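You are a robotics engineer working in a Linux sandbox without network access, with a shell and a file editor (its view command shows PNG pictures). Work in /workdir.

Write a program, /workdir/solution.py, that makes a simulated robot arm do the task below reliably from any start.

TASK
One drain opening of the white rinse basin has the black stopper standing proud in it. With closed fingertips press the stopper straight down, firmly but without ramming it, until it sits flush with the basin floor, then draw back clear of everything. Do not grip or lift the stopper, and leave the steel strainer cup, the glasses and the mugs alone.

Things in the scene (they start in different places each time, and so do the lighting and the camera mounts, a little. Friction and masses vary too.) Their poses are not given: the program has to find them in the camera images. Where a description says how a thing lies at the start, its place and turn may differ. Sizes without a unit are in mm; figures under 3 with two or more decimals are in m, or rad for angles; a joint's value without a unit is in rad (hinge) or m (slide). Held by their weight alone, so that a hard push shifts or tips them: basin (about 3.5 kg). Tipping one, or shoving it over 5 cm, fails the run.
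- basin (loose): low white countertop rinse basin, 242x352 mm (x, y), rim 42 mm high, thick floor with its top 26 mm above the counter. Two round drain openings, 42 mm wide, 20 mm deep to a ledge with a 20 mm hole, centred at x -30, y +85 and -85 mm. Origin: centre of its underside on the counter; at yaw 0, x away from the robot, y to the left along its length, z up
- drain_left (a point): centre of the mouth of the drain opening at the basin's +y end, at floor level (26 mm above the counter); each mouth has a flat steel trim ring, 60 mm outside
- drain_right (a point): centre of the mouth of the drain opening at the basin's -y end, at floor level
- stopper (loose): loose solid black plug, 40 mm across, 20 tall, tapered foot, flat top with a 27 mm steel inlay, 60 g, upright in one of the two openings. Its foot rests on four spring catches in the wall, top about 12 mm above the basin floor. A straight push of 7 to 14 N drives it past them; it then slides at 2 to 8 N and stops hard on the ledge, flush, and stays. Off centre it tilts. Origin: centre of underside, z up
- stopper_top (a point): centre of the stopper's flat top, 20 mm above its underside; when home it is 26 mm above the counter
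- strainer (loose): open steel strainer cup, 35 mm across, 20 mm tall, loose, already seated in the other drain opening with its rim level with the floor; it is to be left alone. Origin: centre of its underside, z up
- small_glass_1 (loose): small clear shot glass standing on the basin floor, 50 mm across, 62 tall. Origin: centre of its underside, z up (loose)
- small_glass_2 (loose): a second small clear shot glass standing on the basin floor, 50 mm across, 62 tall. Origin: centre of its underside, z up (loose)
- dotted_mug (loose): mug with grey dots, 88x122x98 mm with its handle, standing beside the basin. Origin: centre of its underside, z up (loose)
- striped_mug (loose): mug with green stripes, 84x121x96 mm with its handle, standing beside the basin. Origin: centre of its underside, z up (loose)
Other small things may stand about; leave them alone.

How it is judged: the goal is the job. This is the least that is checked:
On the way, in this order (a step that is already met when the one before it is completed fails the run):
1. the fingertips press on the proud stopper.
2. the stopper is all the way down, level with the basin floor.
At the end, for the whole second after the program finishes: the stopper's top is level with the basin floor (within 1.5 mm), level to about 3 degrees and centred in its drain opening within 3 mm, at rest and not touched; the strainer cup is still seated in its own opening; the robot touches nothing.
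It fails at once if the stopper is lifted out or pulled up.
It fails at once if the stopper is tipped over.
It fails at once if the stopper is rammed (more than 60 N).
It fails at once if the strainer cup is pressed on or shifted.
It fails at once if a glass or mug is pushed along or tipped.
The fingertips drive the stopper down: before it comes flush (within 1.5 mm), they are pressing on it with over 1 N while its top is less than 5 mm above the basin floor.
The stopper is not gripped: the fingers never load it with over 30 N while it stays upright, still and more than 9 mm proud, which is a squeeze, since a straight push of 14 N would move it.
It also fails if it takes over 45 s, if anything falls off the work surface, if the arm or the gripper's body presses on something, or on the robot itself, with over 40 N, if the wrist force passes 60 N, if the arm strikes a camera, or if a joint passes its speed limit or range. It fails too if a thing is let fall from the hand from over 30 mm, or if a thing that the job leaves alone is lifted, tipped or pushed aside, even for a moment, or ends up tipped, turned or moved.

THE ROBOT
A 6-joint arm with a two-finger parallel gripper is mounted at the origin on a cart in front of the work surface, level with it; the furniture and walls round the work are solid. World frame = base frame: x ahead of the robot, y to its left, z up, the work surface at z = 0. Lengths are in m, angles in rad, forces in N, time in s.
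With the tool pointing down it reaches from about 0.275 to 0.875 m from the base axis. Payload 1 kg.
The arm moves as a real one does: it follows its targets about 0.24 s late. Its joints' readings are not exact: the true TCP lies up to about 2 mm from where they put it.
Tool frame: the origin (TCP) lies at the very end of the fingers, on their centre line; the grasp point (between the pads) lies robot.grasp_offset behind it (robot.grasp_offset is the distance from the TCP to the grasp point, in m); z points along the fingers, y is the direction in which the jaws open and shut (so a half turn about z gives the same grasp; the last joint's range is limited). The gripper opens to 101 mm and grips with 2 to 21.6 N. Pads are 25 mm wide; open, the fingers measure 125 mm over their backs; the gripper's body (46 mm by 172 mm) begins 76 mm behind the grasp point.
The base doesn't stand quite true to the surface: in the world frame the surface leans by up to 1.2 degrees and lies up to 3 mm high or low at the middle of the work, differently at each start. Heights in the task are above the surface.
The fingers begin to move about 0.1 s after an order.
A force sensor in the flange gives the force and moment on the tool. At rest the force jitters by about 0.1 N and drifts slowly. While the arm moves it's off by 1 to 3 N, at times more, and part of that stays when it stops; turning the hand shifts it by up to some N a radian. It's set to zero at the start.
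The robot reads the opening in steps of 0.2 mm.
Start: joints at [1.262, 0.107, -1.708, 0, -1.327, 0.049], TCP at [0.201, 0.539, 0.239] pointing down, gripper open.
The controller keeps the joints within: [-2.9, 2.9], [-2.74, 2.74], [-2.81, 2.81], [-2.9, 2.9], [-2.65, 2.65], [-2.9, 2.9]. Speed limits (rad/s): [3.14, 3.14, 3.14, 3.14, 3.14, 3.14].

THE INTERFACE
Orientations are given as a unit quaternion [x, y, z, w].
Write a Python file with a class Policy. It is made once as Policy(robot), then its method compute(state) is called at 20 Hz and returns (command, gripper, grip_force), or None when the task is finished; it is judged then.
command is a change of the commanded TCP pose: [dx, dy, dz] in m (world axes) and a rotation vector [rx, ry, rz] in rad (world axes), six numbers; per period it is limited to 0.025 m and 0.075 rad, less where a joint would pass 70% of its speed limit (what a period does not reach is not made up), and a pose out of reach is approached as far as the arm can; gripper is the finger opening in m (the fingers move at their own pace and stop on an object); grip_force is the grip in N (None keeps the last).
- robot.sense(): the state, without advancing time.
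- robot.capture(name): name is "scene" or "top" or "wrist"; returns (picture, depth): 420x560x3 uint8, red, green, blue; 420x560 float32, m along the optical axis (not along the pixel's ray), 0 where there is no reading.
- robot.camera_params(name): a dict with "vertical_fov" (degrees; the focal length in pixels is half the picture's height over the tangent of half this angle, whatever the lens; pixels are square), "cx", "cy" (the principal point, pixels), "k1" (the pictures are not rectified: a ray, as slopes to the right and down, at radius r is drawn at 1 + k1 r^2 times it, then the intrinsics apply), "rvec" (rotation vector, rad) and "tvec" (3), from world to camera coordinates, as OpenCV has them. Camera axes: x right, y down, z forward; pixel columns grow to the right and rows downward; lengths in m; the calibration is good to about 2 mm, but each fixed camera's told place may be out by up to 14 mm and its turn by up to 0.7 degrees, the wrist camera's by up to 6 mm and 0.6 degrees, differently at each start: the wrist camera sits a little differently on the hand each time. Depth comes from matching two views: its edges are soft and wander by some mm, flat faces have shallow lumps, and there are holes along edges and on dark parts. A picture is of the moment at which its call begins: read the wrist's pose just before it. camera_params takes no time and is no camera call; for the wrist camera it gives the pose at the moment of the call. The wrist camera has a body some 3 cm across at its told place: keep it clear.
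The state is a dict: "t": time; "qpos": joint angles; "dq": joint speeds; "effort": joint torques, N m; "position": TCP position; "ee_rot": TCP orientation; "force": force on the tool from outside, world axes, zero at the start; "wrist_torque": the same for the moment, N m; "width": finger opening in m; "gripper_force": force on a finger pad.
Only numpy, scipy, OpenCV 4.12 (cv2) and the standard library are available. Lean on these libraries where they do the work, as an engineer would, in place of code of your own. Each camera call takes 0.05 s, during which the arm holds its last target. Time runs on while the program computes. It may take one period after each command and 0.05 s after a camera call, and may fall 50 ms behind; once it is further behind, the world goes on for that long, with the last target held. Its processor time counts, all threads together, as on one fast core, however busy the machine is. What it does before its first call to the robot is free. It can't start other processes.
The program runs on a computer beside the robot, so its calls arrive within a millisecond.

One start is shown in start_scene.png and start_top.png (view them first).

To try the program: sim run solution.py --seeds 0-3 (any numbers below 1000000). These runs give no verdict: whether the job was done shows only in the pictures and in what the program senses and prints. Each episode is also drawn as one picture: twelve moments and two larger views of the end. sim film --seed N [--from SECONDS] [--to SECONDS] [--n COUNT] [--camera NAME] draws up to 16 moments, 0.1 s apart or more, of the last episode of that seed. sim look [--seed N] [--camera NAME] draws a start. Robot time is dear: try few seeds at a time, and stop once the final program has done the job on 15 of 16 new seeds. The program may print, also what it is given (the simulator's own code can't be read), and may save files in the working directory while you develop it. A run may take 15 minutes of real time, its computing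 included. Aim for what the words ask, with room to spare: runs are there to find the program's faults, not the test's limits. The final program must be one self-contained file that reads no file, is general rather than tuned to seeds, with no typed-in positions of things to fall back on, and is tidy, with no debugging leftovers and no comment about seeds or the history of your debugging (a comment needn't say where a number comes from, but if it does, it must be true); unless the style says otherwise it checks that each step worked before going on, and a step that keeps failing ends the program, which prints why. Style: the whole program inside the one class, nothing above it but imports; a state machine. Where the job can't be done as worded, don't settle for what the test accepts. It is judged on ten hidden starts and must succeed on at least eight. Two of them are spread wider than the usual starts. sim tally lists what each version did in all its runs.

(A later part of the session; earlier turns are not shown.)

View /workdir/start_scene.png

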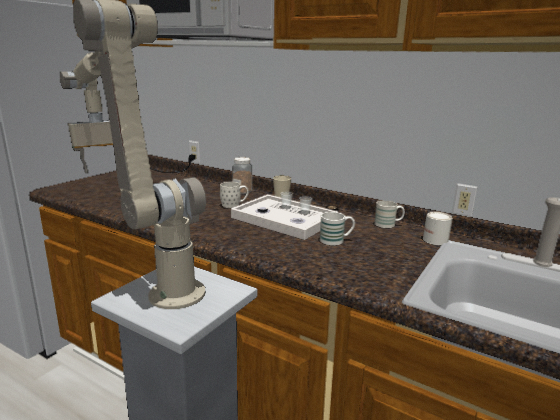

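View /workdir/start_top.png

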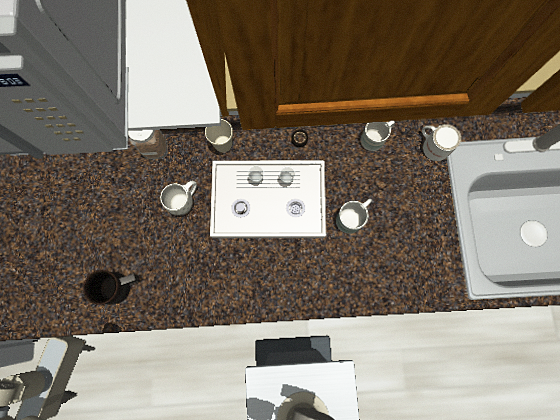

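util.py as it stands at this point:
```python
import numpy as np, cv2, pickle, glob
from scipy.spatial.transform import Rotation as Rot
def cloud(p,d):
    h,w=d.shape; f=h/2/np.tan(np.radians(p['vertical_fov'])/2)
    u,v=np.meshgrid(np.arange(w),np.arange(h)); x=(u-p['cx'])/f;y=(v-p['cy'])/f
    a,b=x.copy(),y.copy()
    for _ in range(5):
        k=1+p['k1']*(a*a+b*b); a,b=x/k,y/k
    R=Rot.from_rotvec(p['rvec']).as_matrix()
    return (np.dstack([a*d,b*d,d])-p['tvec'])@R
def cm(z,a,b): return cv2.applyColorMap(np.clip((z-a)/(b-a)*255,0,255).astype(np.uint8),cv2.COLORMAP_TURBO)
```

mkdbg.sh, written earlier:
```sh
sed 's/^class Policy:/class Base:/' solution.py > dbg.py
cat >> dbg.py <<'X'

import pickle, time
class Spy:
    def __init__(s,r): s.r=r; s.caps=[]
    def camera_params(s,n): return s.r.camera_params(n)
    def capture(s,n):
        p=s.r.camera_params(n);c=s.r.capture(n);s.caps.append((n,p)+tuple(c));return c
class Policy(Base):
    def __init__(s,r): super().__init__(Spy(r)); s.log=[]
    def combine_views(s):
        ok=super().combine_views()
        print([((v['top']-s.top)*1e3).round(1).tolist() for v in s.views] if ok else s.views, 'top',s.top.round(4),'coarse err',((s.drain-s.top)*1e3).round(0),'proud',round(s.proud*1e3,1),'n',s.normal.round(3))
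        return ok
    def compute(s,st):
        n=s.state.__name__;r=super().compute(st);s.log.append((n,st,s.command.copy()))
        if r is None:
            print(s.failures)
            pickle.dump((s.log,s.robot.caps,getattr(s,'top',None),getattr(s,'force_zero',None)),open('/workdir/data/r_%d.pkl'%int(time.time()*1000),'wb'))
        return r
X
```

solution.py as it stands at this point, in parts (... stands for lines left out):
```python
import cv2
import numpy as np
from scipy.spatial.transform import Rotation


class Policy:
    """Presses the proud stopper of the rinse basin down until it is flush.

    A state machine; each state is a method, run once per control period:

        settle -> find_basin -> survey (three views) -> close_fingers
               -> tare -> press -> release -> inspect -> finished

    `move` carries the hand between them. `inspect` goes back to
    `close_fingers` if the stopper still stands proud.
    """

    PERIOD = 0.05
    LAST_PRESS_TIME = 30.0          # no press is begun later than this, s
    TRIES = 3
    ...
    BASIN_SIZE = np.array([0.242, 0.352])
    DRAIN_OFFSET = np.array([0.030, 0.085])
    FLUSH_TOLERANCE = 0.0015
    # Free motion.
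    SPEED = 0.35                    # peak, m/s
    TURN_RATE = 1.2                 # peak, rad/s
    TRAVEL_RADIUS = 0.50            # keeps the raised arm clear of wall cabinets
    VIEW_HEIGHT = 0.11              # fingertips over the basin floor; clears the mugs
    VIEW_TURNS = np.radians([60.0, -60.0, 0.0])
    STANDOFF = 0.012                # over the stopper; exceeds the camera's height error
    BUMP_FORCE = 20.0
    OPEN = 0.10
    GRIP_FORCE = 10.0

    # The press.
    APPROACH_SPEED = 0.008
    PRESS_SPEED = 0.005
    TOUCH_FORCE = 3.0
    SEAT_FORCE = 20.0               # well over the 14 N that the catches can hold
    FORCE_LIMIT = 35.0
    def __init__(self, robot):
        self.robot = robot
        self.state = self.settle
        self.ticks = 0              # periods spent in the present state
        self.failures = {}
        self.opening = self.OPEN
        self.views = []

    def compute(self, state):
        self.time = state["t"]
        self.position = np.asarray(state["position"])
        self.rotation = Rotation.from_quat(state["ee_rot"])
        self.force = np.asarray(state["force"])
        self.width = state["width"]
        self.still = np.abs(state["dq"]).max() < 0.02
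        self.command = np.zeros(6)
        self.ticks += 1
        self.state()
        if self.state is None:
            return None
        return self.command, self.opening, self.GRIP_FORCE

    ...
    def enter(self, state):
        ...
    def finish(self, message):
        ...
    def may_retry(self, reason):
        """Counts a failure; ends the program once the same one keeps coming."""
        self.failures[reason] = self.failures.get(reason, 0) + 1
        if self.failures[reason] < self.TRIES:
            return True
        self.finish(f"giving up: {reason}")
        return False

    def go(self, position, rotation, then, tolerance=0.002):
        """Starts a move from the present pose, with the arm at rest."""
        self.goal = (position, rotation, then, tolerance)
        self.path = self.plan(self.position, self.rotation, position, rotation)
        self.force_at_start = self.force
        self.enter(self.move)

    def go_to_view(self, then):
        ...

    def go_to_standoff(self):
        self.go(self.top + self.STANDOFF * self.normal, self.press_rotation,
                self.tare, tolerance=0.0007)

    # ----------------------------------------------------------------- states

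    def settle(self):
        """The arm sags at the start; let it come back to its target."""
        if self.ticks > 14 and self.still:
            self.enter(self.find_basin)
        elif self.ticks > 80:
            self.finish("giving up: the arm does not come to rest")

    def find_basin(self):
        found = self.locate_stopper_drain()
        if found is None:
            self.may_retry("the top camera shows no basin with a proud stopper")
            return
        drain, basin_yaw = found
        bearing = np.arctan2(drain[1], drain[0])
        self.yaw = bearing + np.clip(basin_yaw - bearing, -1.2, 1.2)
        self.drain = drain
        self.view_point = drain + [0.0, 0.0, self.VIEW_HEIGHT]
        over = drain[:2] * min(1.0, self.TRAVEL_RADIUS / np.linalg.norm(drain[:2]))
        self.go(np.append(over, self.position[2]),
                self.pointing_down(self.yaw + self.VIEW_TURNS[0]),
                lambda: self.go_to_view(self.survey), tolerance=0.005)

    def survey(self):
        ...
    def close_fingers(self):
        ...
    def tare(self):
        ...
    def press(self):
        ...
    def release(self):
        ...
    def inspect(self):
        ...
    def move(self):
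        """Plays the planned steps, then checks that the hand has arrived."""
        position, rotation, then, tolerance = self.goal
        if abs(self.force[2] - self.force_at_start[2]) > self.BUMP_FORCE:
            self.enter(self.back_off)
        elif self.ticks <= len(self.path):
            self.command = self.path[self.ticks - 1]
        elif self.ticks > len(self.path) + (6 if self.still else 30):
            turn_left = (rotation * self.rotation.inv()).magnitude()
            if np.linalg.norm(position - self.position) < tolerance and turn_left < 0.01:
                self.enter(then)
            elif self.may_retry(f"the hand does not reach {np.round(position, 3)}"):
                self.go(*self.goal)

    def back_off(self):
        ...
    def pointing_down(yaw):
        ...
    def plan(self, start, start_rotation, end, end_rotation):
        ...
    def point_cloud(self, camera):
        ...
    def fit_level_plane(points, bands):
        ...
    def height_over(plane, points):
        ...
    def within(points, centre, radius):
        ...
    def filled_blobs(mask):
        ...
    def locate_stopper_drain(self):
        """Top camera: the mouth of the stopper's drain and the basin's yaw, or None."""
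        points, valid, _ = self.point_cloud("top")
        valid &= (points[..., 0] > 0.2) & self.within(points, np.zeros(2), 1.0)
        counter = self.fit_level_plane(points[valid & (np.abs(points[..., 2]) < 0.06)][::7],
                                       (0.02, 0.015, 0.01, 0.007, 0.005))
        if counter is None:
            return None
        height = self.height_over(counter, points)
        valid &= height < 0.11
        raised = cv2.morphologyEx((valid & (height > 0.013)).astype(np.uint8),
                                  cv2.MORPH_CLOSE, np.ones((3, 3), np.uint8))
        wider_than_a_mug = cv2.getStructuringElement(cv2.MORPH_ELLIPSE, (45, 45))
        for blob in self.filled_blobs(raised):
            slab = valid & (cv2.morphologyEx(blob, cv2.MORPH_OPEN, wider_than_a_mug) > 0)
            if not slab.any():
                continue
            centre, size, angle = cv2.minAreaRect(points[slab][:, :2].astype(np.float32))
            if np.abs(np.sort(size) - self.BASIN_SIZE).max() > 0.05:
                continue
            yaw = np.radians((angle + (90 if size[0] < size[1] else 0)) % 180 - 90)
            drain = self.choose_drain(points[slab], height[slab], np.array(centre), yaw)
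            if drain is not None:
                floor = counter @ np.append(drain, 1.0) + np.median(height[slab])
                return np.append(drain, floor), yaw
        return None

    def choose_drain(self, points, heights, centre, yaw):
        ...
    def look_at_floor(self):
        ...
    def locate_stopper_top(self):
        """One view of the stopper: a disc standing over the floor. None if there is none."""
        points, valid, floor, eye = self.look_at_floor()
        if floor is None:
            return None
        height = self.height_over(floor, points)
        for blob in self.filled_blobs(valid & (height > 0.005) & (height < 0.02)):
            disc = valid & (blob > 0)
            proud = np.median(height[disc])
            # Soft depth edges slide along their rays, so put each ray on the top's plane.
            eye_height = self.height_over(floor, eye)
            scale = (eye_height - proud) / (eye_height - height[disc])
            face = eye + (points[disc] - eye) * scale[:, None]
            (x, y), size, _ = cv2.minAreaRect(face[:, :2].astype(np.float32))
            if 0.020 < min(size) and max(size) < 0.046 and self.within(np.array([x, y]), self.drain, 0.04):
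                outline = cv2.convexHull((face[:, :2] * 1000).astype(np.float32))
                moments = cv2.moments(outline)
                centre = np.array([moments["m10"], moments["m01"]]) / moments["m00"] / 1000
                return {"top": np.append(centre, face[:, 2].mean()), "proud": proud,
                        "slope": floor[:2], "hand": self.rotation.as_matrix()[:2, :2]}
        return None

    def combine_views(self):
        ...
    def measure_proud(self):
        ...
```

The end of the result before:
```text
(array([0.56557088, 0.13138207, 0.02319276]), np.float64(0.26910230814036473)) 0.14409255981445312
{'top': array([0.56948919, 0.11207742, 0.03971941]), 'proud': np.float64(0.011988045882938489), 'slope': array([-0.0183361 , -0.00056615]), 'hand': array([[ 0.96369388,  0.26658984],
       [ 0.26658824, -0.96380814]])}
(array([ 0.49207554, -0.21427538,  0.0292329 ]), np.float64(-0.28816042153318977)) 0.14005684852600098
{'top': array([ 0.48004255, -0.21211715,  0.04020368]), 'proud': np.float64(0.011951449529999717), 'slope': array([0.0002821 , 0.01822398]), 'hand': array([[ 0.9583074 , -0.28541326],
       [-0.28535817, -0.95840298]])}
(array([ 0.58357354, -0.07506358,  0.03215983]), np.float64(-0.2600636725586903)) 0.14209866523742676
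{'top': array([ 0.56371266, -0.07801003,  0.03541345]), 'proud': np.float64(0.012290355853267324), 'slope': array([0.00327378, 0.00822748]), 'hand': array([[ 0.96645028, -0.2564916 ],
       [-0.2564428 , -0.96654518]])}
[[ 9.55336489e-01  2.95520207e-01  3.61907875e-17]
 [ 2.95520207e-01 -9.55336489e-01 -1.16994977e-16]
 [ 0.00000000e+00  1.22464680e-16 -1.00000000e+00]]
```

```bash
cd /workdir; python3 - <<'E'
s=open('solution.py').read()
s=s.replace("""                floor = counter @ np.append(drain, 1.0) + np.median(height[slab])
                return np.append(drain, floor), yaw""","""                return np.append(drain, np.median(height[slab])), yaw""")
s=s.replace("""            if 0.020 < min(size) and max(size) < 0.046 and self.within(np.array([x, y]), self.drain, 0.04):
""","""            in_drain = self.within(np.array([x, y]), self.drain, 0.045)
            if in_drain and 0.020 < min(size) and max(size) < 0.046:
""")
open('solution.py','w').write(s)
E
sh mkdbg.sh; sim run dbg.py --seeds 0-1
cat > tr.py <<'E'
from util import *;import sys
for f in sorted(glob.glob('data/r_*'))[-int(sys.argv[1]):]:
    log,caps,top,f0=pickle.load(open(f,'rb'));print(f)
    last=None;print([(n,round(st['t'],1)) for i,(n,st,c) in enumerate(log) if i==0 or log[i-1][0]!=n])
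    for i,(n,st,c) in enumerate(log):
        if n in('press','release') and i%2==0: print(n,round(st['t'],2),((st['position']-top)*1e3).round(1),(st['force']-f0).round(1),round(c[2]*2e4,1))
E
python3 tr.py 2
```

```text
seed 0: ran (17.05 s)
  peaks (forces smoothed over 0.04 s; joint_speed as a share of its limit): {'wrist_N': 0.62, 'joint_speed': 0.37}
  printed:
    [[-2.1, -2.7, -0.0], [-1.2, 3.2, 0.0], [-3.5, 0.6, -0.0]] top [ 0.4837 -0.2127  0.0403] coarse err [  8.  -1. -14.] proud 12.0 n [-0.    -0.009  1.   ]
    15.8 s: giving up: the hand does not reach [ 0.484 -0.213  0.052]
    {'the hand does not reach [ 0.459 -0.199  0.231]': 1, 'the hand does not reach [ 0.484 -0.213  0.052]': 3}
seed 1: ran (16.1 s)
  peaks (forces smoothed over 0.04 s; joint_speed as a share of its limit): {'wrist_N': 0.68, 'joint_speed': 0.37}
  printed:
    [[-5.2, -1.3, 0.1], [1.4, 5.4, 0.0], [-3.8, 3.3, -0.1]] top [0.5732 0.1083 0.0397] coarse err [ -6.  22. -13.] proud 12.0 n [0.014 0.002 1.   ]
    14.8 s: giving up: the hand does not reach [0.573 0.108 0.052]
    {'the hand does not reach [0.487 0.112 0.231]': 1, 'the hand does not reach [0.573 0.108 0.052]': 3}
seed 0 drawn, picture: /workdir/pics/film_8_0.png
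seed 1 drawn, picture: /workdir/pics/film_8_1.png
2 run
data/r_1799214404138.pkl
[('settle', 0.0), ('find_basin', 0.8), ('move', 0.8), ('<lambda>', 4.2), ('move', 4.3), ('survey', 5.8), ('move', 5.9), ('survey', 9.1), ('move', 9.2), ('survey', 11.1), ('close_fingers', 11.2), ('move', 12.2)]
data/r_1799214405097.pkl
[('settle', 0.0), ('find_basin', 0.8), ('move', 0.8), ('<lambda>', 5.3), ('move', 5.3), ('survey', 6.8), ('move', 6.8), ('survey', 10.0), ('move', 10.1), ('survey', 12.1), ('close_fingers', 12.2), ('move', 13.1)]
```

```bash
cd /workdir; python3 -c "
from util import *
np.set_printoptions(suppress=True,linewidth=200)
f=sorted(glob.glob('data/r_*'))[0]
log,caps,top,f0=pickle.load(open(f,'rb'))
c=np.array([.201,.539,.239]);R=Rot.from_quat(log[0][1]['ee_rot'])
for i,(n,st,cm_) in enumerate(log):
    if i%3==0 or st['t']>12.9:print(n,round(st['t'],2),(st['position']*1e3).round(1),((st['position']-c)*1e3).round(1),((Rot.from_quat(st['ee_rot'])*R.inv()).as_rotvec()*1e3).round(1),np.abs(st['dq']).max().round(3),st['force'].round(1),(cm_[:3]*1e3).round(1))
    c=c+cm_[:3];R=Rot.from_rotvec(cm_[3:])*R
"
```

```text
settle 0.0 [198.6 532.8 231. ] [-2.4 -6.2 -8. ] [0. 0. 0.] 0.005 [0. 0. 0.] [0. 0. 0.]
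settle 0.15 [198.6 532.7 230.8] [-2.4 -6.3 -8.2] [-0.5  0.3  0. ] 0.007 [-0.3  0.3 -0. ] [0. 0. 0.]
settle 0.3 [198.5 532.6 230.6] [-2.5 -6.4 -8.4] [-0.9  0.4  0. ] 0.005 [-0.3  0.3 -0.2] [0. 0. 0.]
settle 0.45 [198.5 532.8 231. ] [-2.5 -6.2 -8. ] [-0.2  0.2  0.1] 0.003 [-0.3  0.5  0.1] [0. 0. 0.]
settle 0.6 [198.4 532.6 230.7] [-2.6 -6.4 -8.3] [-0.7  0.4  0.1] 0.004 [-0.2  0.2 -0.2] [0. 0. 0.]
find_basin 0.75 [198.4 532.6 230.7] [-2.6 -6.4 -8.3] [-0.7  0.4  0.1] 0.004 [-0.2  0.5 -0.8] [0. 0. 0.]
move 0.95 [198.5 532.7 230.8] [-5.5 -4.7 -8.2] [-0.5  0.3 -0.5] 0.003 [-0.3  0.5 -0.2] [ 3.6 -1.9  0. ]
move 1.1 [201.2 532.6 232. ] [-17.6   3.2  -7. ] [ 1.  -0.7 -1.7] 0.087 [-1.2  0.2 -0.6] [ 7.3 -4.2  0. ]
move 1.25 [213.  530.  236.3] [-30.5  15.5  -2.7] [ 8.3 -4.  -4.5] 0.22 [-0.5  0.6  0.1] [10.  -6.5  0. ]
move 1.4 [233.9 520.4 238.7] [-41.4  27.6  -0.3] [12.2 -5.8 -8.1] 0.356 [ 0.4  0.8 -0.4] [11.6 -8.8  0. ]
move 1.55 [261.7 502.6 238.9] [-49.4  38.5  -0.1] [ 12.1  -5.7 -11. ] 0.48 [-0.6  1.5 -0.1] [ 12.3 -11.1   0. ]
move 1.7 [295.  477.9 239.2] [-52.9  49.1   0.2] [ 12.1  -6.  -13.3] 0.581 [-1.6 -0.2 -0.8] [ 12.  -13.1   0. ]
move 1.85 [330.9 446.4 239.3] [-52.   58.4   0.3] [ 11.7  -6.4 -14.9] 0.655 [0.7 1.5 3. ] [ 10.9 -14.6   0. ]
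move 2.0 [366.4 408.9 239.5] [-47.6  65.6   0.5] [ 11.7  -6.6 -16. ] 0.703 [ 0.   1.1 -0.9] [  9.2 -15.4   0. ]
move 2.15 [399.3 366.7 239.6] [-40.5  69.7   0.6] [ 11.7  -6.7 -16.5] 0.724 [ 0.6  2.9 -0.9] [  7.3 -15.4   0. ]
move 2.3 [427.5 321.6 239.8] [-32.   70.3   0.8] [ 11.6  -6.9 -16.3] 0.718 [1.8 1.2 0.2] [  5.2 -14.6   0. ]
move 2.45 [450.2 275.8 239.9] [-23.2  67.    0.9] [ 11.6  -7.1 -15.5] 0.684 [ 0.1 -1.1  0.2] [  3.4 -13.    0. ]
move 2.6 [466.9 232.  240. ] [-15.2  59.9   1. ] [ 11.6  -7.3 -14.1] 0.622 [-0.5  1.5  0.4] [  2.  -10.6   0. ]
move 2.75 [478.3 192.7 240. ] [-8.7 49.2  1. ] [ 11.8  -7.7 -12.1] 0.532 [ 0.4 -0.1  1.6] [ 1.  -7.4  0. ]
move 2.9 [485.2 160.2 240.1] [-4.1 35.3  1.1] [12.1 -8.2 -9.5] 0.413 [-0.6  0.9 -0.2] [ 0.4 -3.6  0. ]
move 3.05 [488.7 136.6 240.1] [-1.2 18.3  1.1] [12.3 -8.4 -6.2] 0.269 [ 0.3 -0.9 -1. ] [0. 0. 0.]
move 3.2 [489.9 124.4 239.6] [0.  6.2 0.6] [13.2 -7.4 -2.7] 0.119 [ 1.   0.3 -0.8] [0. 0. 0.]
move 3.35 [490.1 120.2 238.9] [ 0.2  2.  -0.1] [13.4 -6.2 -0.2] 0.042 [-0.5  0.1 -0.3] [0. 0. 0.]
move 3.5 [490.2 118.9 238.6] [ 0.3  0.7 -0.4] [13.4 -5.7  1. ] 0.014 [ 0.2  1.  -0.3] [0. 0. 0.]
move 3.65 [490.2 118.4 238.5] [0.9 1.5 1.1] [16.2 -6.7  1.3] 0.005 [ 0.4  1.  -0.6] [-0.6 -1.4 -1.5]
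move 3.8 [489.8 117.2 237.5] [2.2 4.6 4.8] [23.  -9.4  1.5] 0.031 [ 0.7  1.2 -0.4] [-0.4 -1.  -1.1]
move 3.95 [488.5 114.1 234.2] [1.5 2.9 3.2] [20.  -8.1  1. ] 0.044 [-0.3  0.4 -0.9] [0. 0. 0.]
move 4.1 [487.7 112.  232.1] [0.7 0.8 1. ] [16.  -6.7  0.7] 0.016 [-0.   1.  -0.7] [0. 0. 0.]
<lambda> 4.25 [487.6 111.2 231.3] [0.6 0.  0.3] [14.4 -6.4  0.6] 0.007 [ 0.2  0.4 -0.5] [0. 0. 0.]
move 4.4 [487.5 111.  230.9] [-1.4 -0.7  2. ] [13.8 -6.   0.6] 0.005 [-0.1  0.8 -0.1] [ 2.2  0.5 -2.6]
move 4.55 [488.8 111.2 228.7] [-8.7 -2.5 10. ] [13.5 -5.8  0.7] 0.08 [0.8 0.7 0.6] [ 4.1  1.  -4.8]
move 4.7 [494.5 112.5 221. ] [-16.4  -4.4  18.2] [13.3 -4.6  0.6] 0.195 [ 0.4 -0.6 -0.5] [ 5.1  1.2 -6.1]
move 4.85 [505.7 115.2 208.6] [-21.1  -5.5  24.6] [13.4 -5.   0.5] 0.297 [0.7 0.2 0.8] [ 5.4  1.3 -6.4]
move 5.0 [519.6 118.5 191.8] [-22.9  -6.   26.6] [13.2 -4.1  0.4] 0.352 [-1.  -0.5  1. ] [ 4.9  1.2 -5.8]
move 5.15 [534.6 122.  173.3] [-21.4  -5.7  24.1] [12.8 -3.   0.4] 0.357 [ 0.3 -0.1  0.7] [ 3.5  0.8 -4.2]
move 5.3 [548.3 125.2 156.1] [-16.3  -4.5  17. ] [12.5 -1.8  0.3] 0.304 [-0.3 -0.3  0.4] [ 1.4  0.3 -1.6]
move 5.45 [558.3 127.6 143.7] [-8.1 -2.5  6.8] [12.3 -1.5  0.4] 0.175 [ 0.4  0.1 -0.6] [0. 0. 0.]
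move 5.6 [563.9 129.  138.9] [-2.6 -1.2  2. ] [12.9 -3.8  0.5] 0.057 [-0.3  0.9 -0.4] [0. 0. 0.]
move 5.75 [566.1 129.6 137.7] [-0.4 -0.6  0.8] [13.4 -5.8  0.7] 0.018 [0.  0.8 0. ] [0. 0. 0.]
move 5.95 [566.7 129.8 137. ] [ 0.3 -0.4  0.1] [13.5 -6.1  2.9] 0.006 [-0.5  0.4 -0.1] [ 0.  0. -0.]
move 6.1 [566.8 129.8 136.7] [ 0.4 -0.4 -0.2] [13.3 -6.1 31.2] 0.07 [-0.3  0.5  0.3] [ 0.  0. -0.]
move 6.25 [566.8 129.7 136.5] [ 0.4 -0.4 -0.3] [12.9 -6.5 74.8] 0.237 [-0.4  0.9  0.5] [ 0.  0. -0.]
move 6.4 [566.9 129.7 136.4] [ 0.4 -0.5 -0.4] [ 12.4  -7.3 120.4] 0.431 [-0.5  0.9  0.6] [ 0.  0. -0.]
move 6.55 [566.9 129.7 136.4] [ 0.4 -0.5 -0.4] [ 11.5  -8.5 162.1] 0.618 [-0.2  1.1  0.4] [ 0.  0. -0.]
move 6.7 [567.  129.7 136.4] [ 0.4 -0.5 -0.4] [ 10.3  -9.8 197.8] 0.783 [-2.1 -1.8  0.7] [ 0.  0. -0.]
move 6.85 [567.  129.7 136.4] [ 0.4 -0.6 -0.4] [  8.6 -11.2 226.8] 0.92 [-1.3  0.4 -0.8] [ 0.  0. -0.]
move 7.0 [567.1 129.7 136.4] [ 0.4 -0.6 -0.4] [  6.6 -12.6 248.7] 1.028 [-1.7 -0.8  0.1] [ 0.  0. -0.]
move 7.15 [567.1 129.7 136.4] [ 0.4 -0.7 -0.4] [  4.3 -13.6 263.6] 1.105 [-2.6  1.   0.1] [ 0.  0. -0.]
move 7.3 [567.2 129.8 136.3] [ 0.4 -0.7 -0.4] [  1.9 -14.2 271.5] 1.152 [-3.2 -1.8 -0.8] [ 0.  0. -0.]
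move 7.45 [567.2 129.8 136.3] [ 0.4 -0.7 -0.4] [ -0.6 -14.5 272.2] 1.169 [-3.3 -0.2  1.1] [ 0.  0. -0.]
move 7.6 [567.3 129.9 136.3] [ 0.4 -0.7 -0.4] [ -3.1 -14.2 266. ] 1.155 [-4.2 -0.1 -0.5] [ 0.  0. -0.]
move 7.75 [567.3 129.9 136.2] [ 0.4 -0.7 -0.4] [ -5.4 -13.7 252.6] 1.112 [-5.  -1.3  1.4] [ 0.  0. -0.]
move 7.9 [567.4 129.9 136.2] [ 0.4 -0.7 -0.4] [ -7.4 -12.8 232.2] 1.038 [-5.5  0.4  0.3] [ 0.  0. -0.]
move 8.05 [567.4 130.  136.2] [ 0.4 -0.7 -0.4] [ -9.  -11.8 204.7] 0.933 [-6.6  1.9 -0.6] [ 0.  0. -0.]
move 8.2 [567.5 130.  136.2] [ 0.4 -0.7 -0.4] [-10.3 -10.8 170.2] 0.797 [-5.7  2.6 -0.6] [ 0.  0. -0.]
move 8.35 [567.5 130.  136.1] [ 0.4 -0.7 -0.4] [-11.1 -10.  128.5] 0.632 [-6.6  1.6 -0.1] [ 0.  0. -0.]
move 8.5 [567.6 130.  136.1] [ 0.4 -0.7 -0.4] [-11.6  -9.4  79.9] 0.435 [-5.8  2.   0. ] [ 0.  0. -0.]
move 8.65 [567.6 130.  136.1] [ 0.5 -0.7 -0.4] [-11.8  -9.2  33.1] 0.22 [-6.5  2.3 -0. ] [0. 0. 0.]
move 8.8 [567.6 130.1 136.1] [ 0.4 -0.6 -0.4] [-11.6  -9.   11.6] 0.083 [-6.2  2.4 -0.2] [0. 0. 0.]
move 8.95 [567.5 130.1 136.1] [ 0.4 -0.5 -0.5] [-11.5  -8.9   4. ] 0.028 [-6.4  2.4  0. ] [0. 0. 0.]
move 9.15 [567.5 130.1 136.1] [ 0.4 -0.5 -0.5] [-11.5  -8.9   1.2] 0.006 [-6.1  2.3  0.2] [-0.  0.  0.]
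move 9.3 [567.5 130.2 136.1] [ 0.4 -0.5 -0.5] [-11.3  -9.1 -33.3] 0.059 [-6.1  2.6  0.3] [-0.  0.  0.]
move 9.45 [567.5 130.2 136.1] [ 0.5 -0.5 -0.6] [ -10.6   -9.7 -103. ] 0.313 [-6.3  2.3  0. ] [-0.  0.  0.]
move 9.6 [567.5 130.2 136.1] [ 0.6 -0.5 -0.8] [  -9.5  -10.8 -172.5] 0.617 [-6.2  2.7  0.5] [-0.   0.   0.1]
move 9.75 [567.5 130.1 136.1] [ 0.6 -0.5 -0.9] [  -7.9  -12.1 -224.4] 0.876 [-6.1  1.7  1. ] [-0.   0.   0.1]
move 9.9 [567.5 130.1 136.1] [ 0.7 -0.6 -1.1] [  -5.9  -13.1 -252.7] 1.043 [-6.   0.9 -0.3] [-0.   0.   0.1]
move 10.05 [567.4 130.1 136.1] [ 0.6 -0.6 -1.3] [  -3.7  -13.6 -255.3] 1.103 [-3.5  1.   1.2] [-0.   0.   0.1]
move 10.2 [567.3 130.1 136.1] [ 0.6 -0.6 -1.4] [  -1.6  -13.7 -231.6] 1.05 [-4.3  0.5  1. ] [-0.  0.  0.]
move 10.35 [567.2 130.1 136.1] [ 0.6 -0.7 -1.5] [   0.1  -13.6 -181.3] 0.883 [-3.8 -0.8  0.5] [-0.  0.  0.]
move 10.5 [567.2 130.  136.3] [ 0.6 -0.7 -1.4] [   1.3  -13.6 -104.3] 0.603 [-3.  -0.1 -0.1] [0. 0. 0.]
move 10.65 [567.1 130.  136.3] [ 0.5 -0.7 -1.3] [  1.7 -13.6 -39.7] 0.275 [-3.4 -0.5 -0.4] [0. 0. 0.]
move 10.8 [567.1 130.1 136.6] [ 0.5 -0.7 -1. ] [  2.  -13.7 -13.5] 0.099 [-3.6 -0.3 -0.1] [0. 0. 0.]
move 10.95 [567.1 130.3 137. ] [ 0.5 -0.5 -0.6] [  2.1 -14.2  -4.1] 0.033 [-3.  -0.2  0. ] [0. 0. 0.]
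survey 11.1 [567.1 130.3 137.2] [ 0.5 -0.4 -0.5] [  2.1 -14.4  -0.9] 0.01 [-3.1 -0.3 -0.2] [0. 0. 0.]
close_fingers 11.3 [567.1 130.4 137.2] [ 0.5 -0.4 -0.4] [  2.  -14.5   0.3] 0.002 [-3.2 -0.4 -0.5] [0. 0. 0.]
close_fingers 11.45 [567.1 130.4 137.2] [ 0.5 -0.4 -0.4] [  2.  -14.5   0.5] 0.001 [-3.  -0.5 -0.4] [0. 0. 0.]
close_fingers 11.6 [567.1 130.4 137.3] [ 0.5 -0.4 -0.4] [  2.  -14.5   0.6] 0.001 [-3.  -0.4 -0.3] [0. 0. 0.]
close_fingers 11.75 [567.1 130.3 137.2] [ 0.5 -0.4 -0.4] [  2.  -14.5   0.6] 0.001 [-2.9 -0.3 -0.3] [0. 0. 0.]
close_fingers 11.9 [567.1 130.3 137.2] [ 0.5 -0.4 -0.4] [  2.  -14.5   0.6] 0.001 [-3.1 -0.4 -0.4] [0. 0. 0.]
close_fingers 12.05 [567.1 130.4 137.3] [ 0.5 -0.4 -0.4] [  2.  -14.5   0.6] 0.001 [-3.1 -0.6 -0.4] [0. 0. 0.]
move 12.2 [567.1 130.3 137.2] [ 0.4 -0.2  0.4] [  2.  -14.6   0.6] 0.001 [-3.  -0.4 -0.6] [ 0.2 -0.6 -2.2]
move 12.35 [567.4 130.4 137.1] [ 0.   2.5 10.3] [  2.6 -17.5   1.1] 0.042 [-2.9 -0.9 -0.3] [ 0.4 -1.4 -5.3]
move 12.5 [568.6 129.2 131. ] [-0.2  5.8 22.1] [  3.2 -21.    1.6] 0.111 [-4.1 -0.   1.8] [ 0.5 -1.8 -6.9]
move 12.65 [568.9 125.1 115.8] [-1.5  7.2 28. ] [  2.5 -19.6   1. ] 0.183 [-3.3 -0.1  1.3] [ 0.5 -1.8 -6.9]
move 12.8 [570.2 120.1  96.9] [-1.6  7.2 28.7] [  2.2 -18.7   0.4] 0.206 [-3.1 -0.6  0.2] [ 0.4 -1.4 -5.3]
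move 12.95 [571.3 115.   77.6] [-1.4  5.6 22.5] [  2.  -16.7   0.1] 0.188 [-2.7 -0.1  1.2] [ 0.1 -0.6 -2.2]
move 13.0 [571.6 113.5  71.9] [-1.2  4.6 19. ] [  1.9 -16.    0. ] 0.172 [-3.4 -1.8  1. ] [ 0.1 -0.2 -0.8]
move 13.05 [571.9 112.1  66.8] [-1.   3.5 14.7] [  1.8 -15.2   0. ] 0.151 [-3.9  0.2  0.4] [0. 0. 0.]
move 13.1 [572.1 111.   62.5] [-0.8  2.4 10.4] [  1.6 -14.3   0.1] 0.121 [-3.9  0.4 -0.1] [0. 0. 0.]
move 13.15 [572.3 110.2  59.2] [-0.6  1.5  7.1] [  1.6 -13.8   0.1] 0.092 [-3.6  0.1  0.5] [0. 0. 0.]
move 13.2 [572.5 109.6  56.9] [-0.4  0.9  4.7] [  1.6 -13.6   0.2] 0.067 [-3.8 -0.4  0.5] [0. 0. 0.]
move 13.25 [572.9 109.2  55.4] [-0.   0.5  3.3] [  1.7 -14.1   0.4] 0.051 [-2.7  0.4  0.3] [0. 0. 0.]
move 13.3 [573.2 109.   54.5] [0.4 0.3 2.4] [  1.9 -14.8   0.5] 0.037 [-3.   0.4  0.4] [0. 0. 0.]
move 13.35 [573.5 108.9  54. ] [0.6 0.2 1.8] [  2.1 -15.3   0.6] 0.022 [-2.8 -0.2  0.2] [0. 0. 0.]
move 13.4 [573.6 108.8  53.5] [0.8 0.1 1.4] [  2.1 -15.5   0.7] 0.016 [-3.2 -0.6  0.4] [0. 0. 0.]
move 13.45 [573.6 108.7  53.1] [0.8 0.  1. ] [  2.1 -15.4   0.8] 0.011 [-3.2 -0.6  0.5] [-0.  -0.  -0.1]
move 13.5 [573.6 108.6  52.8] [ 0.7 -0.   0.7] [  2.1 -15.4   0.8] 0.009 [-3.4 -0.1  0.6] [-0.  -0.1 -0.2]
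move 13.55 [573.5 108.5  52.5] [ 0.7 -0.   0.7] [  2.1 -15.4   0.8] 0.005 [-3.  -0.   0.5] [-0.1 -0.1 -0.3]
move 13.6 [573.5 108.5  52.3] [0.8 0.  0.9] [  2.2 -15.5   0.8] 0.007 [-3.1 -0.3  0.4] [-0.1 -0.1 -0.4]
move 13.65 [573.5 108.4  52.1] [0.8 0.1 1.1] [  2.2 -15.7   0.8] 0.006 [-2.8 -0.2  0.2] [-0.1 -0.1 -0.3]
move 13.7 [573.5 108.4  51.9] [0.8 0.1 1.1] [  2.2 -15.7   0.8] 0.008 [-3.2 -0.2 -0.1] [-0.  -0.1 -0.2]
move 13.75 [573.4 108.3  51.6] [0.8 0.  1.1] [  2.2 -15.6   0.8] 0.009 [-2.9 -0.1  0.3] [-0.  -0.  -0.1]
move 13.8 [573.3 108.2  51.2] [ 0.7 -0.   0.8] [  2.1 -15.3   0.8] 0.009 [-2.8 -0.3 -0.2] [0. 0. 0.]
move 13.85 [573.2 108.1  50.8] [ 0.6 -0.1  0.4] [  2.  -15.    0.7] 0.008 [-3.   0.2 -0.5] [0. 0. 0.]
move 13.9 [573.1 108.   50.5] [ 0.5 -0.2  0.1] [  2.  -14.7   0.7] 0.007 [-3.2  0.1 -0.2] [0. 0. 0.]
move 13.95 [573.  107.9  50.3] [ 0.4 -0.3 -0.1] [  1.9 -14.5   0.6] 0.005 [-3.4  0.  -0.3] [0. 0. 0.]
move 14.0 [573.  107.9  50.2] [ 0.4 -0.3 -0.2] [  1.9 -14.4   0.6] 0.003 [-3.1 -0.  -0.1] [0. 0. 0.]
move 14.05 [573.  107.9  50.1] [ 0.4 -0.3 -0.3] [  1.9 -14.4   0.6] 0.006 [-3.1  0.  -0.1] [0. 0. 0.]
move 14.1 [573.  107.9  50.1] [ 0.4 -0.4 -0.3] [  1.9 -14.4   0.6] 0.002 [-3.5  0.2 -0.1] [0. 0. 0.]
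move 14.15 [573.  107.8  50. ] [ 0.4 -0.4 -0.4] [  1.9 -14.4   0.6] 0.001 [-3.1 -0.  -0.1] [0.  0.  0.1]
move 14.2 [573.  107.8  50. ] [ 0.4 -0.4 -0.5] [  1.9 -14.3   0.6] 0.0 [-3.1  0.1 -0.1] [0.  0.1 0.2]
move 14.25 [573.  107.8  50. ] [ 0.3 -0.5 -0.8] [  1.9 -14.2   0.6] 0.001 [-3.2  0.1  0.1] [0.1 0.1 0.3]
move 14.3 [573.  107.8  50. ] [ 0.3 -0.6 -1.1] [  1.9 -13.9   0.6] 0.001 [-3.2  0.  -0.1] [0.1 0.1 0.4]
move 14.35 [573.  107.8  50. ] [ 0.2 -0.7 -1.4] [  1.8 -13.8   0.6] 0.001 [-3.2 -0.1 -0. ] [0.1 0.1 0.3]
move 14.4 [573.  107.8  50. ] [ 0.2 -0.7 -1.8] [  1.8 -13.6   0.6] 0.001 [-3.3  0.1 -0.1] [0.  0.1 0.2]
move 14.45 [573.  107.8  50. ] [ 0.1 -0.8 -2. ] [  1.8 -13.4   0.5] 0.005 [-3.6  0.1 -0.1] [0.  0.  0.1]
move 14.5 [572.9 107.8  50. ] [-0.  -0.9 -2.1] [  1.7 -13.    0.6] 0.006 [-3.5  0.3 -0.5] [0. 0. 0.]
move 14.55 [572.8 107.8  50. ] [-0.1 -0.9 -2.1] [  1.6 -12.6   0.5] 0.007 [-3.4  0.1 -0.3] [0. 0. 0.]
move 14.6 [572.7 107.8  50.1] [-0.2 -0.9 -2. ] [  1.6 -12.5   0.5] 0.006 [-3.1  0.2 -0.4] [0. 0. 0.]
move 14.65 [572.8 107.8  50.3] [-0.2 -0.9 -1.7] [  1.6 -12.7   0.3] 0.008 [-3.3 -0.2 -0. ] [0. 0. 0.]
move 14.7 [572.9 107.8  50.6] [-0.1 -0.9 -1.5] [  1.7 -13.    0.3] 0.007 [-2.9  0.1 -0.1] [0. 0. 0.]
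move 14.75 [572.9 107.8  50.7] [-0.1 -0.9 -1.3] [  1.7 -13.1   0.2] 0.005 [-3.  -0.2 -0.2] [0. 0. 0.]
move 14.8 [572.8 107.8  50.8] [-0.1 -0.9 -1.3] [  1.7 -13.1   0.1] 0.003 [-3.3  0.  -0.2] [0. 0. 0.]
```

```bash
cd /workdir; python3 - <<'E'
s=open('solution.py').read()
a=s.index("    def settle(self):");b=s.index("    def find_basin")
s=s[:a]+s[b:]
s=s.replace("self.state = self.settle","self.state = self.find_basin")
s=s.replace("""        settle -> find_basin -> survey (three views) -> close_fingers
""","""        find_basin -> descend -> survey (three views) -> close_fingers
""")
s=s.replace("lambda: self.go_to_view(self.survey), tolerance=0.005)\n","""self.descend, tolerance=0.02)

    def descend(self):
        self.go_to_view(self.survey)
""")
s=s.replace("tolerance=0.002):","tolerance=0.004):").replace("tolerance=0.0007","tolerance=0.0015")
s=s.replace(".max() < 0.02",".max() < 0.01")
s=s.replace("(6 if self.still else 30)","(11 if self.still else 30)")
s=s.replace("""            turn_left = (rotation * self.rotation.inv()).magnitude()
            if np.linalg.norm(position - self.position) < tolerance and turn_left < 0.01:
""","""            miss = max(np.linalg.norm(position - self.position),
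                       self.HAND_LENGTH * (rotation * self.rotation.inv()).magnitude())
            if miss < tolerance:
""")
s=s.replace("    BUMP_FORCE","    HAND_LENGTH = 0.15              # weighs a turn's error against a position's\n    BUMP_FORCE",1)
open('solution.py','w').write(s)
E
sh mkdbg.sh; sim run dbg.py --seeds 0-1; python3 tr.py 2
```

```text
seed 0: ran (24.4 s)
  peaks (forces smoothed over 0.04 s; joint_speed as a share of its limit): {'wrist_N': 19.92, 'joint_speed': 0.37}
  printed:
    [[-2.2, -2.9, 0.1], [-1.4, 3.4, -0.0], [-3.8, 0.3, -0.0]] top [ 0.4839 -0.2127  0.0403] coarse err [  8.  -2. -13.] proud 12.0 n [-0.    -0.009  1.   ]
    23.1 s: done: the stopper's top is +0.2 mm from the basin floor
    {}
seed 1: ran (23.82 s, 0.07 s of it while the program computed)
  peaks (forces smoothed over 0.04 s; joint_speed as a share of its limit): {'wrist_N': 19.82, 'joint_speed': 0.37}
  printed:
    [[-5.1, -1.2, 0.0], [1.4, 5.1, -0.0], [-3.5, 3.5, -0.0]] top [0.573  0.1083 0.0397] coarse err [ -7.  23. -13.] proud 11.9 n [0.014 0.003 1.   ]
    22.5 s: done: the stopper's top is +0.2 mm from the basin floor
    {}
seed 0 drawn, picture: /workdir/pics/film_10_0.png
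seed 1 drawn, picture: /workdir/pics/film_10_1.png
2 run
data/r_1799214482731.pkl
[('find_basin', 0.0), ('move', 0.2), ('descend', 3.0), ('move', 3.0), ('survey', 4.7), ('move', 4.8), ('survey', 8.1), ('move', 8.2), ('survey', 10.2), ('close_fingers', 10.3), ('move', 11.3), ('tare', 12.8), ('press', 13.0), ('release', 19.8), ('move', 20.9), ('inspect', 22.5)]
press 13.07 [ 0.2  0.1 12.1] [-0.   0.2  0. ] -8.0
press 13.18 [ 0.2  0.1 12. ] [-0.  -0.1 -0. ] -8.0
press 13.28 [ 0.2  0.  11.5] [ 0.2  0.  -0.1] -8.0
press 13.38 [ 0.1  0.  10.8] [0.3 0.1 0. ] -8.0
press 13.47 [ 0.1  0.  10.1] [ 0.1 -0.3  0.1] -8.0
press 13.57 [0.1 0.  9.4] [ 0.3 -0.3 -0.1] -8.0
press 13.68 [0.1 0.  8.6] [ 0.4 -0.4 -0.3] -8.0
press 13.78 [0.1 0.  7.8] [ 0.6 -0.1 -0.7] -8.0
press 13.88 [0.1 0.  7. ] [ 0.7 -0.2 -0.7] -8.0
press 13.97 [0.1 0.  6.2] [ 0.5 -0.  -0.6] -8.0
press 14.07 [0.1 0.  5.4] [ 0.3  0.1 -0.5] -8.0
press 14.18 [0.1 0.  4.6] [ 0.5 -0.  -0. ] -8.0
press 14.28 [0.  0.  3.8] [ 0.2 -0.1 -0.3] -8.0
press 14.38 [ 0. -0.  3.] [-0.2 -0.2 -0.3] -8.0
press 14.47 [ 0.  -0.   2.2] [-0.2  0.1 -0.9] -8.0
press 14.57 [ 0.  -0.   1.4] [ 0.   0.2 -0.7] -8.0
press 14.68 [ 0.  -0.   0.6] [ 0.5 -0.  -0.8] -8.0
press 14.78 [-0.  -0.  -0.2] [ 0.5 -0.2 -0.8] -5.0
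press 14.88 [-0. -0. -1.] [ 0.4 -0.2 -0.4] -5.0
press 14.97 [-0.1 -0.  -1.7] [-0.  -0.2  0.5] -5.0
press 15.07 [-0.  -0.  -1.7] [-0.3 -0.2  1. ] -5.0
press 15.18 [ 0.  -0.  -1.8] [-1.  -0.6  2.2] -5.0
press 15.28 [ 0.1 -0.  -2. ] [-1.7 -0.3  3.2] -5.0
press 15.38 [ 0.1  0.  -2.3] [-1.8 -0.9  4.6] -5.0
press 15.47 [ 0.2  0.  -2.8] [-2.  -1.1  4.8] -5.0
press 15.57 [ 0.2  0.  -3.1] [-2.4 -0.9  5.7] -5.0
press 15.68 [ 0.3  0.  -3.2] [-2.7 -0.9  6.5] -5.0
press 15.78 [ 0.4  0.1 -3.3] [-2.8 -0.7  6.4] -5.0
press 15.88 [ 0.6  0.1 -3.9] [-2.9 -1.1  5.7] -5.0
press 15.97 [ 1.1  0.4 -6.6] [-0.6 -0.3  3.7] -5.0
press 16.07 [ 0.8 -0.  -7.3] [-0.8 -1.   2.3] -5.0
press 16.18 [ 0.8 -0.1 -7.4] [-0.7 -1.   3.2] -5.0
press 16.27 [ 0.8 -0.1 -7.6] [-0.5 -0.9  3.3] -5.0
press 16.38 [ 0.9 -0.1 -8. ] [-0.4 -1.1  4.1] -5.0
press 16.48 [ 0.9 -0.1 -8.3] [-0.6 -1.   4.4] -5.0
press 16.57 [ 0.8 -0.1 -8.7] [-0.5 -0.7  5.3] -5.0
press 16.68 [ 0.7 -0.1 -9.3] [-0.8 -0.8  5.2] -5.0
press 16.77 [ 0.7 -0.1 -9.8] [-0.5 -1.   5.2] -5.0
press 16.88 [  0.7  -0.1 -10.5] [-0.4 -0.7  4.4] -5.0
press 16.98 [  0.5  -0.1 -12. ] [ 0.2 -0.9  2.4] -5.0
press 17.07 [  0.3  -0.1 -13.3] [ 1.3 -0.8  1.2] -5.0
press 17.18 [  0.3  -0.1 -13.4] [ 1.3 -0.3  1.7] -5.0
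press 17.27 [  0.3  -0.1 -13.5] [ 1.  -0.3  2.5] -5.0
press 17.38 [  0.3  -0.1 -13.5] [ 0.9 -0.4  2.7] -5.0
press 17.48 [  0.3  -0.1 -13.6] [ 0.8 -0.2  3.8] -5.0
press 17.57 [  0.3  -0.1 -13.7] [ 0.2 -0.4  5. ] -5.0
press 17.68 [  0.3  -0.1 -13.7] [-0.4 -0.6  6.3] -5.0
press 17.77 [  0.3  -0.1 -13.7] [-0.6 -0.4  7.3] -5.0
press 17.88 [  0.3  -0.1 -13.7] [-1.  -0.6  8.2] -5.0
press 17.98 [  0.3  -0.1 -13.7] [-1.4 -0.5  9.3] -5.0
press 18.07 [  0.3  -0.1 -13.7] [-1.7 -0.3 10.4] -4.8
press 18.18 [  0.3  -0.1 -13.7] [-2.1 -0.7 11.1] -4.5
press 18.27 [  0.4  -0.1 -13.7] [-2.3 -0.7 12. ] -4.0
press 18.38 [  0.4  -0.1 -13.7] [-2.8 -0.8 13.1] -3.4
press 18.48 [  0.4  -0.1 -13.7] [-3.3 -0.8 13.9] -3.1
press 18.57 [  0.4  -0.1 -13.7] [-3.5 -0.7 14.4] -2.8
press 18.68 [  0.4  -0.1 -13.7] [-3.8 -0.9 14.9] -2.6
press 18.77 [  0.4  -0.1 -13.7] [-4.1 -1.  15.6] -2.2
press 18.88 [  0.4  -0.1 -13.7] [-4.4 -1.  16.1] -2.0
press 18.98 [  0.4  -0.1 -13.7] [-4.4 -1.1 16.7] -1.7
press 19.07 [  0.4  -0.1 -13.7] [-4.5 -1.2 17.1] -1.5
press 19.18 [  0.4  -0.1 -13.7] [-4.7 -1.2 17.5] -1.3
press 19.27 [  0.4  -0.1 -13.7] [-4.8 -1.3 17.6] -1.2
press 19.38 [  0.4  -0.1 -13.7] [-5.  -1.3 18. ] -1.0
press 19.48 [  0.4  -0.1 -13.7] [-4.9 -1.1 18.2] -0.9
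press 19.57 [  0.4  -0.1 -13.7] [-5.  -1.2 18.5] -0.8
press 19.68 [  0.4  -0.1 -13.8] [-5.3 -1.2 18.8] -0.7
press 19.77 [  0.4  -0.1 -13.7] [-5.2 -1.4 18.6] 0.0
release 19.88 [  0.4  -0.1 -13.8] [-5.2 -1.3 19. ] 40.0
release 19.98 [  0.4  -0.1 -13.8] [-5.2 -1.4 18.4] 40.0
release 20.07 [  0.4  -0.1 -13.7] [-3.7 -1.3 14.3] 40.0
release 20.18 [  0.3  -0.1 -13.7] [-1.3 -0.7  8.3] 40.0
release 20.27 [  0.3  -0.1 -13.6] [ 1.7 -0.5  1.3] 40.0
release 20.38 [ -4.3  -0.5 -13. ] [-0.4 -0.5 -0.6] 0.0
release 20.48 [ -3.6  -0.7 -10. ] [ 1.2 -0.9 -1.6] 0.0
release 20.57 [-2.5 -0.2 -6.4] [ 0.3 -0.9 -0.7] 0.0
release 20.68 [-2.  -0.4 -4.9] [ 0.1 -1.1 -0.4] 0.0
release 20.77 [-1.2 -0.1 -3.7] [-0.1 -0.6 -0.6] 0.0
data/r_1799214483363.pkl
[('find_basin', 0.0), ('move', 0.1), ('descend', 4.0), ('move', 4.1), ('survey', 5.7), ('move', 5.8), ('survey', 9.1), ('move', 9.2), ('survey', 11.2), ('close_fingers', 11.3), ('move', 12.2), ('tare', 13.8), ('press', 14.0), ('release', 20.5), ('move', 21.5), ('inspect', 23.1)]
press 14.0 [ 0.1 -0.1 12.1] [0.1 0.3 0.1] -8.0
press 14.1 [ 0.1 -0.1 12.1] [-0.1  0.3  0.3] -8.0
press 14.2 [ 0.1 -0.1 11.8] [0.1 0.2 0. ] -8.0
press 14.3 [ 0.  -0.1 11.2] [0.  0.3 0.1] -8.0
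press 14.4 [-0.  -0.1 10.5] [ 0.4 -0.4 -0.1] -8.0
press 14.5 [-0.  -0.1  9.7] [0.2 0.2 0.2] -8.0
press 14.6 [-0.  -0.1  9. ] [ 0.1  0.  -0. ] -8.0
press 14.7 [-0.  -0.1  8.2] [ 0.3 -0.1 -0.4] -8.0
press 14.8 [-0.  -0.1  7.4] [ 0.2 -0.2 -0.2] -8.0
press 14.9 [-0.  -0.1  6.6] [ 0.1 -0.4 -0.3] -8.0
press 15.0 [-0.  -0.1  5.8] [ 0.  -0.1 -0.4] -8.0
press 15.1 [-0.  -0.1  5. ] [0.2 0.3 0.3] -8.0
press 15.2 [-0.  -0.1  4.2] [-0.  -0.4  0.2] -8.0
press 15.3 [-0.  -0.1  3.4] [ 0.2 -0.3 -0.1] -8.0
press 15.4 [-0.  -0.1  2.6] [ 0.1 -0.3  0. ] -8.0
press 15.5 [-0.  -0.1  1.8] [ 0.1 -0.5 -0. ] -8.0
press 15.6 [-0.  -0.1  1. ] [ 0.4 -0.7 -0. ] -8.0
press 15.7 [-0.  -0.1  0.2] [ 0.6  0.1 -0. ] -8.0
press 15.8 [-0.  -0.1 -0.6] [ 0.5  0.3 -0.4] -5.0
press 15.9 [-0.  -0.1 -1.3] [ 0.3  0.3 -0.3] -5.0
press 16.0 [-0.1 -0.1 -2. ] [0.3 0.4 0. ] -5.0
press 16.1 [-0.  -0.1 -2.2] [0.3 0.6 0.8] -5.0
press 16.2 [ 0.  -0.1 -2.4] [-0.4  0.5  1.6] -5.0
press 16.3 [ 0.1 -0.1 -2.6] [-0.9  0.7  3. ] -5.0
press 16.4 [ 0.1 -0.2 -2.8] [-2.   0.9  4.5] -5.0
press 16.5 [ 0.1 -0.2 -3.2] [-1.7  1.4  5.3] -5.0
press 16.6 [ 0.2 -0.2 -3.6] [-1.9  1.3  6.2] -5.0
press 16.7 [ 0.3 -0.2 -3.7] [-2.3  1.6  6.8] -5.0
press 16.8 [ 0.3 -0.2 -3.8] [-2.3  1.8  7.5] -5.0
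press 16.9 [ 0.5 -0.3 -4.4] [-1.5  1.3  6.9] -5.0
press 17.0 [ 0.5 -0.3 -5.7] [-1.4  0.5  5. ] -5.0
press 17.1 [ 0.4 -0.2 -6.6] [-0.8  0.9  4.9] -5.0
press 17.2 [ 0.9 -0.4 -8.2] [ 0.1 -0.3  1.6] -5.0
press 17.3 [ 1.  -0.5 -8.6] [-0.1 -0.4  2.3] -5.0
press 17.4 [ 1.  -0.5 -8.6] [-0.2 -0.5  3.1] -5.0
press 17.5 [ 1.  -0.5 -8.7] [-0.3 -0.6  3.9] -5.0
press 17.6 [ 1.  -0.5 -8.8] [-0.7 -0.6  4.5] -5.0
press 17.7 [ 1.  -0.5 -9. ] [-1.1 -0.3  5.5] -5.0
press 17.8 [ 0.9 -0.3 -9.6] [-0.8  0.4  5.7] -5.0
press 17.9 [  0.9  -0.3 -10.4] [-0.5  0.5  4.9] -5.0
press 18.0 [  0.8  -0.2 -11.1] [-0.4  0.4  5.1] -5.0
press 18.1 [  0.8  -0.2 -12. ] [ 0.  -0.3  3.7] -5.0
press 18.2 [  0.6  -0.1 -13.6] [ 0.8 -0.8  1.5] -5.0
press 18.3 [  0.5  -0.  -13.9] [ 1.3 -0.7  2.4] -5.0
press 18.4 [  0.6  -0.  -13.9] [ 1.  -0.6  3.1] -5.0
press 18.5 [  0.6  -0.1 -13.9] [ 0.4 -0.7  3.7] -5.0
press 18.6 [  0.6  -0.1 -14.2] [ 0.2 -0.2  5.1] -5.0
press 18.7 [  0.6  -0.  -14.2] [ 0.1 -0.   6.4] -5.0
press 18.8 [  0.6  -0.1 -14.2] [-0.5  0.3  7.3] -5.0
press 18.9 [  0.6  -0.1 -14.2] [-0.8  0.3  8.6] -5.0
press 19.0 [  0.6  -0.1 -14.3] [-1.3  0.2  9.9] -5.0
press 19.1 [  0.6  -0.1 -14.3] [-1.4  0.7 11. ] -4.5
press 19.2 [  0.6  -0.1 -14.3] [-1.9  0.8 12.1] -3.9
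press 19.3 [  0.6  -0.1 -14.3] [-2.5  1.1 13.1] -3.4
press 19.4 [  0.6  -0.1 -14.3] [-2.8  1.1 14. ] -3.0
press 19.5 [  0.6  -0.1 -14.3] [-3.1  1.5 14.9] -2.5
press 19.6 [  0.6  -0.1 -14.3] [-3.1  1.7 15.7] -2.1
press 19.7 [  0.7  -0.1 -14.3] [-3.3  1.8 16.1] -2.0
press 19.8 [  0.7  -0.1 -14.3] [-3.6  2.2 17. ] -1.5
press 19.9 [  0.7  -0.1 -14.3] [-4.   2.1 17.4] -1.3
press 20.0 [  0.7  -0.1 -14.3] [-3.9  2.1 17.9] -1.0
press 20.1 [  0.7  -0.1 -14.3] [-4.2  2.1 18.3] -0.8
press 20.2 [  0.7  -0.1 -14.3] [-4.   2.1 18.6] -0.7
press 20.3 [  0.7  -0.1 -14.3] [-4.3  2.2 18.9] -0.5
press 20.4 [  0.7  -0.1 -14.3] [-4.5  2.2 18.9] -0.6
release 20.5 [  0.7  -0.1 -14.3] [-4.2  2.3 19.1] 40.0
release 20.6 [  0.7  -0.1 -14.3] [-4.2  2.2 19.2] 40.0
release 20.7 [  0.7  -0.1 -14.3] [-3.2  1.9 16.2] 40.0
release 20.8 [  0.6  -0.1 -14.3] [-1.3  0.5 10.1] 40.0
release 20.9 [  0.6  -0.  -14.2] [ 1.3 -0.9  2.1] 40.0
release 21.0 [ -3.2   1.9 -13.6] [-0.9  0.1 -0.1] 0.0
release 21.1 [ -3.4   1.8 -10.4] [ 1.   0.  -0.5] 0.0
release 21.2 [-2.1  1.4 -6.3] [0.3 0.  0.4] 0.0
release 21.3 [-1.6  1.1 -4.3] [-0.3  1.  -0.7] 0.0
release 21.4 [-0.9  0.7 -3. ] [ 0.3  0.6 -0.3] 0.0
```

View /workdir/pics/film_10_1.png

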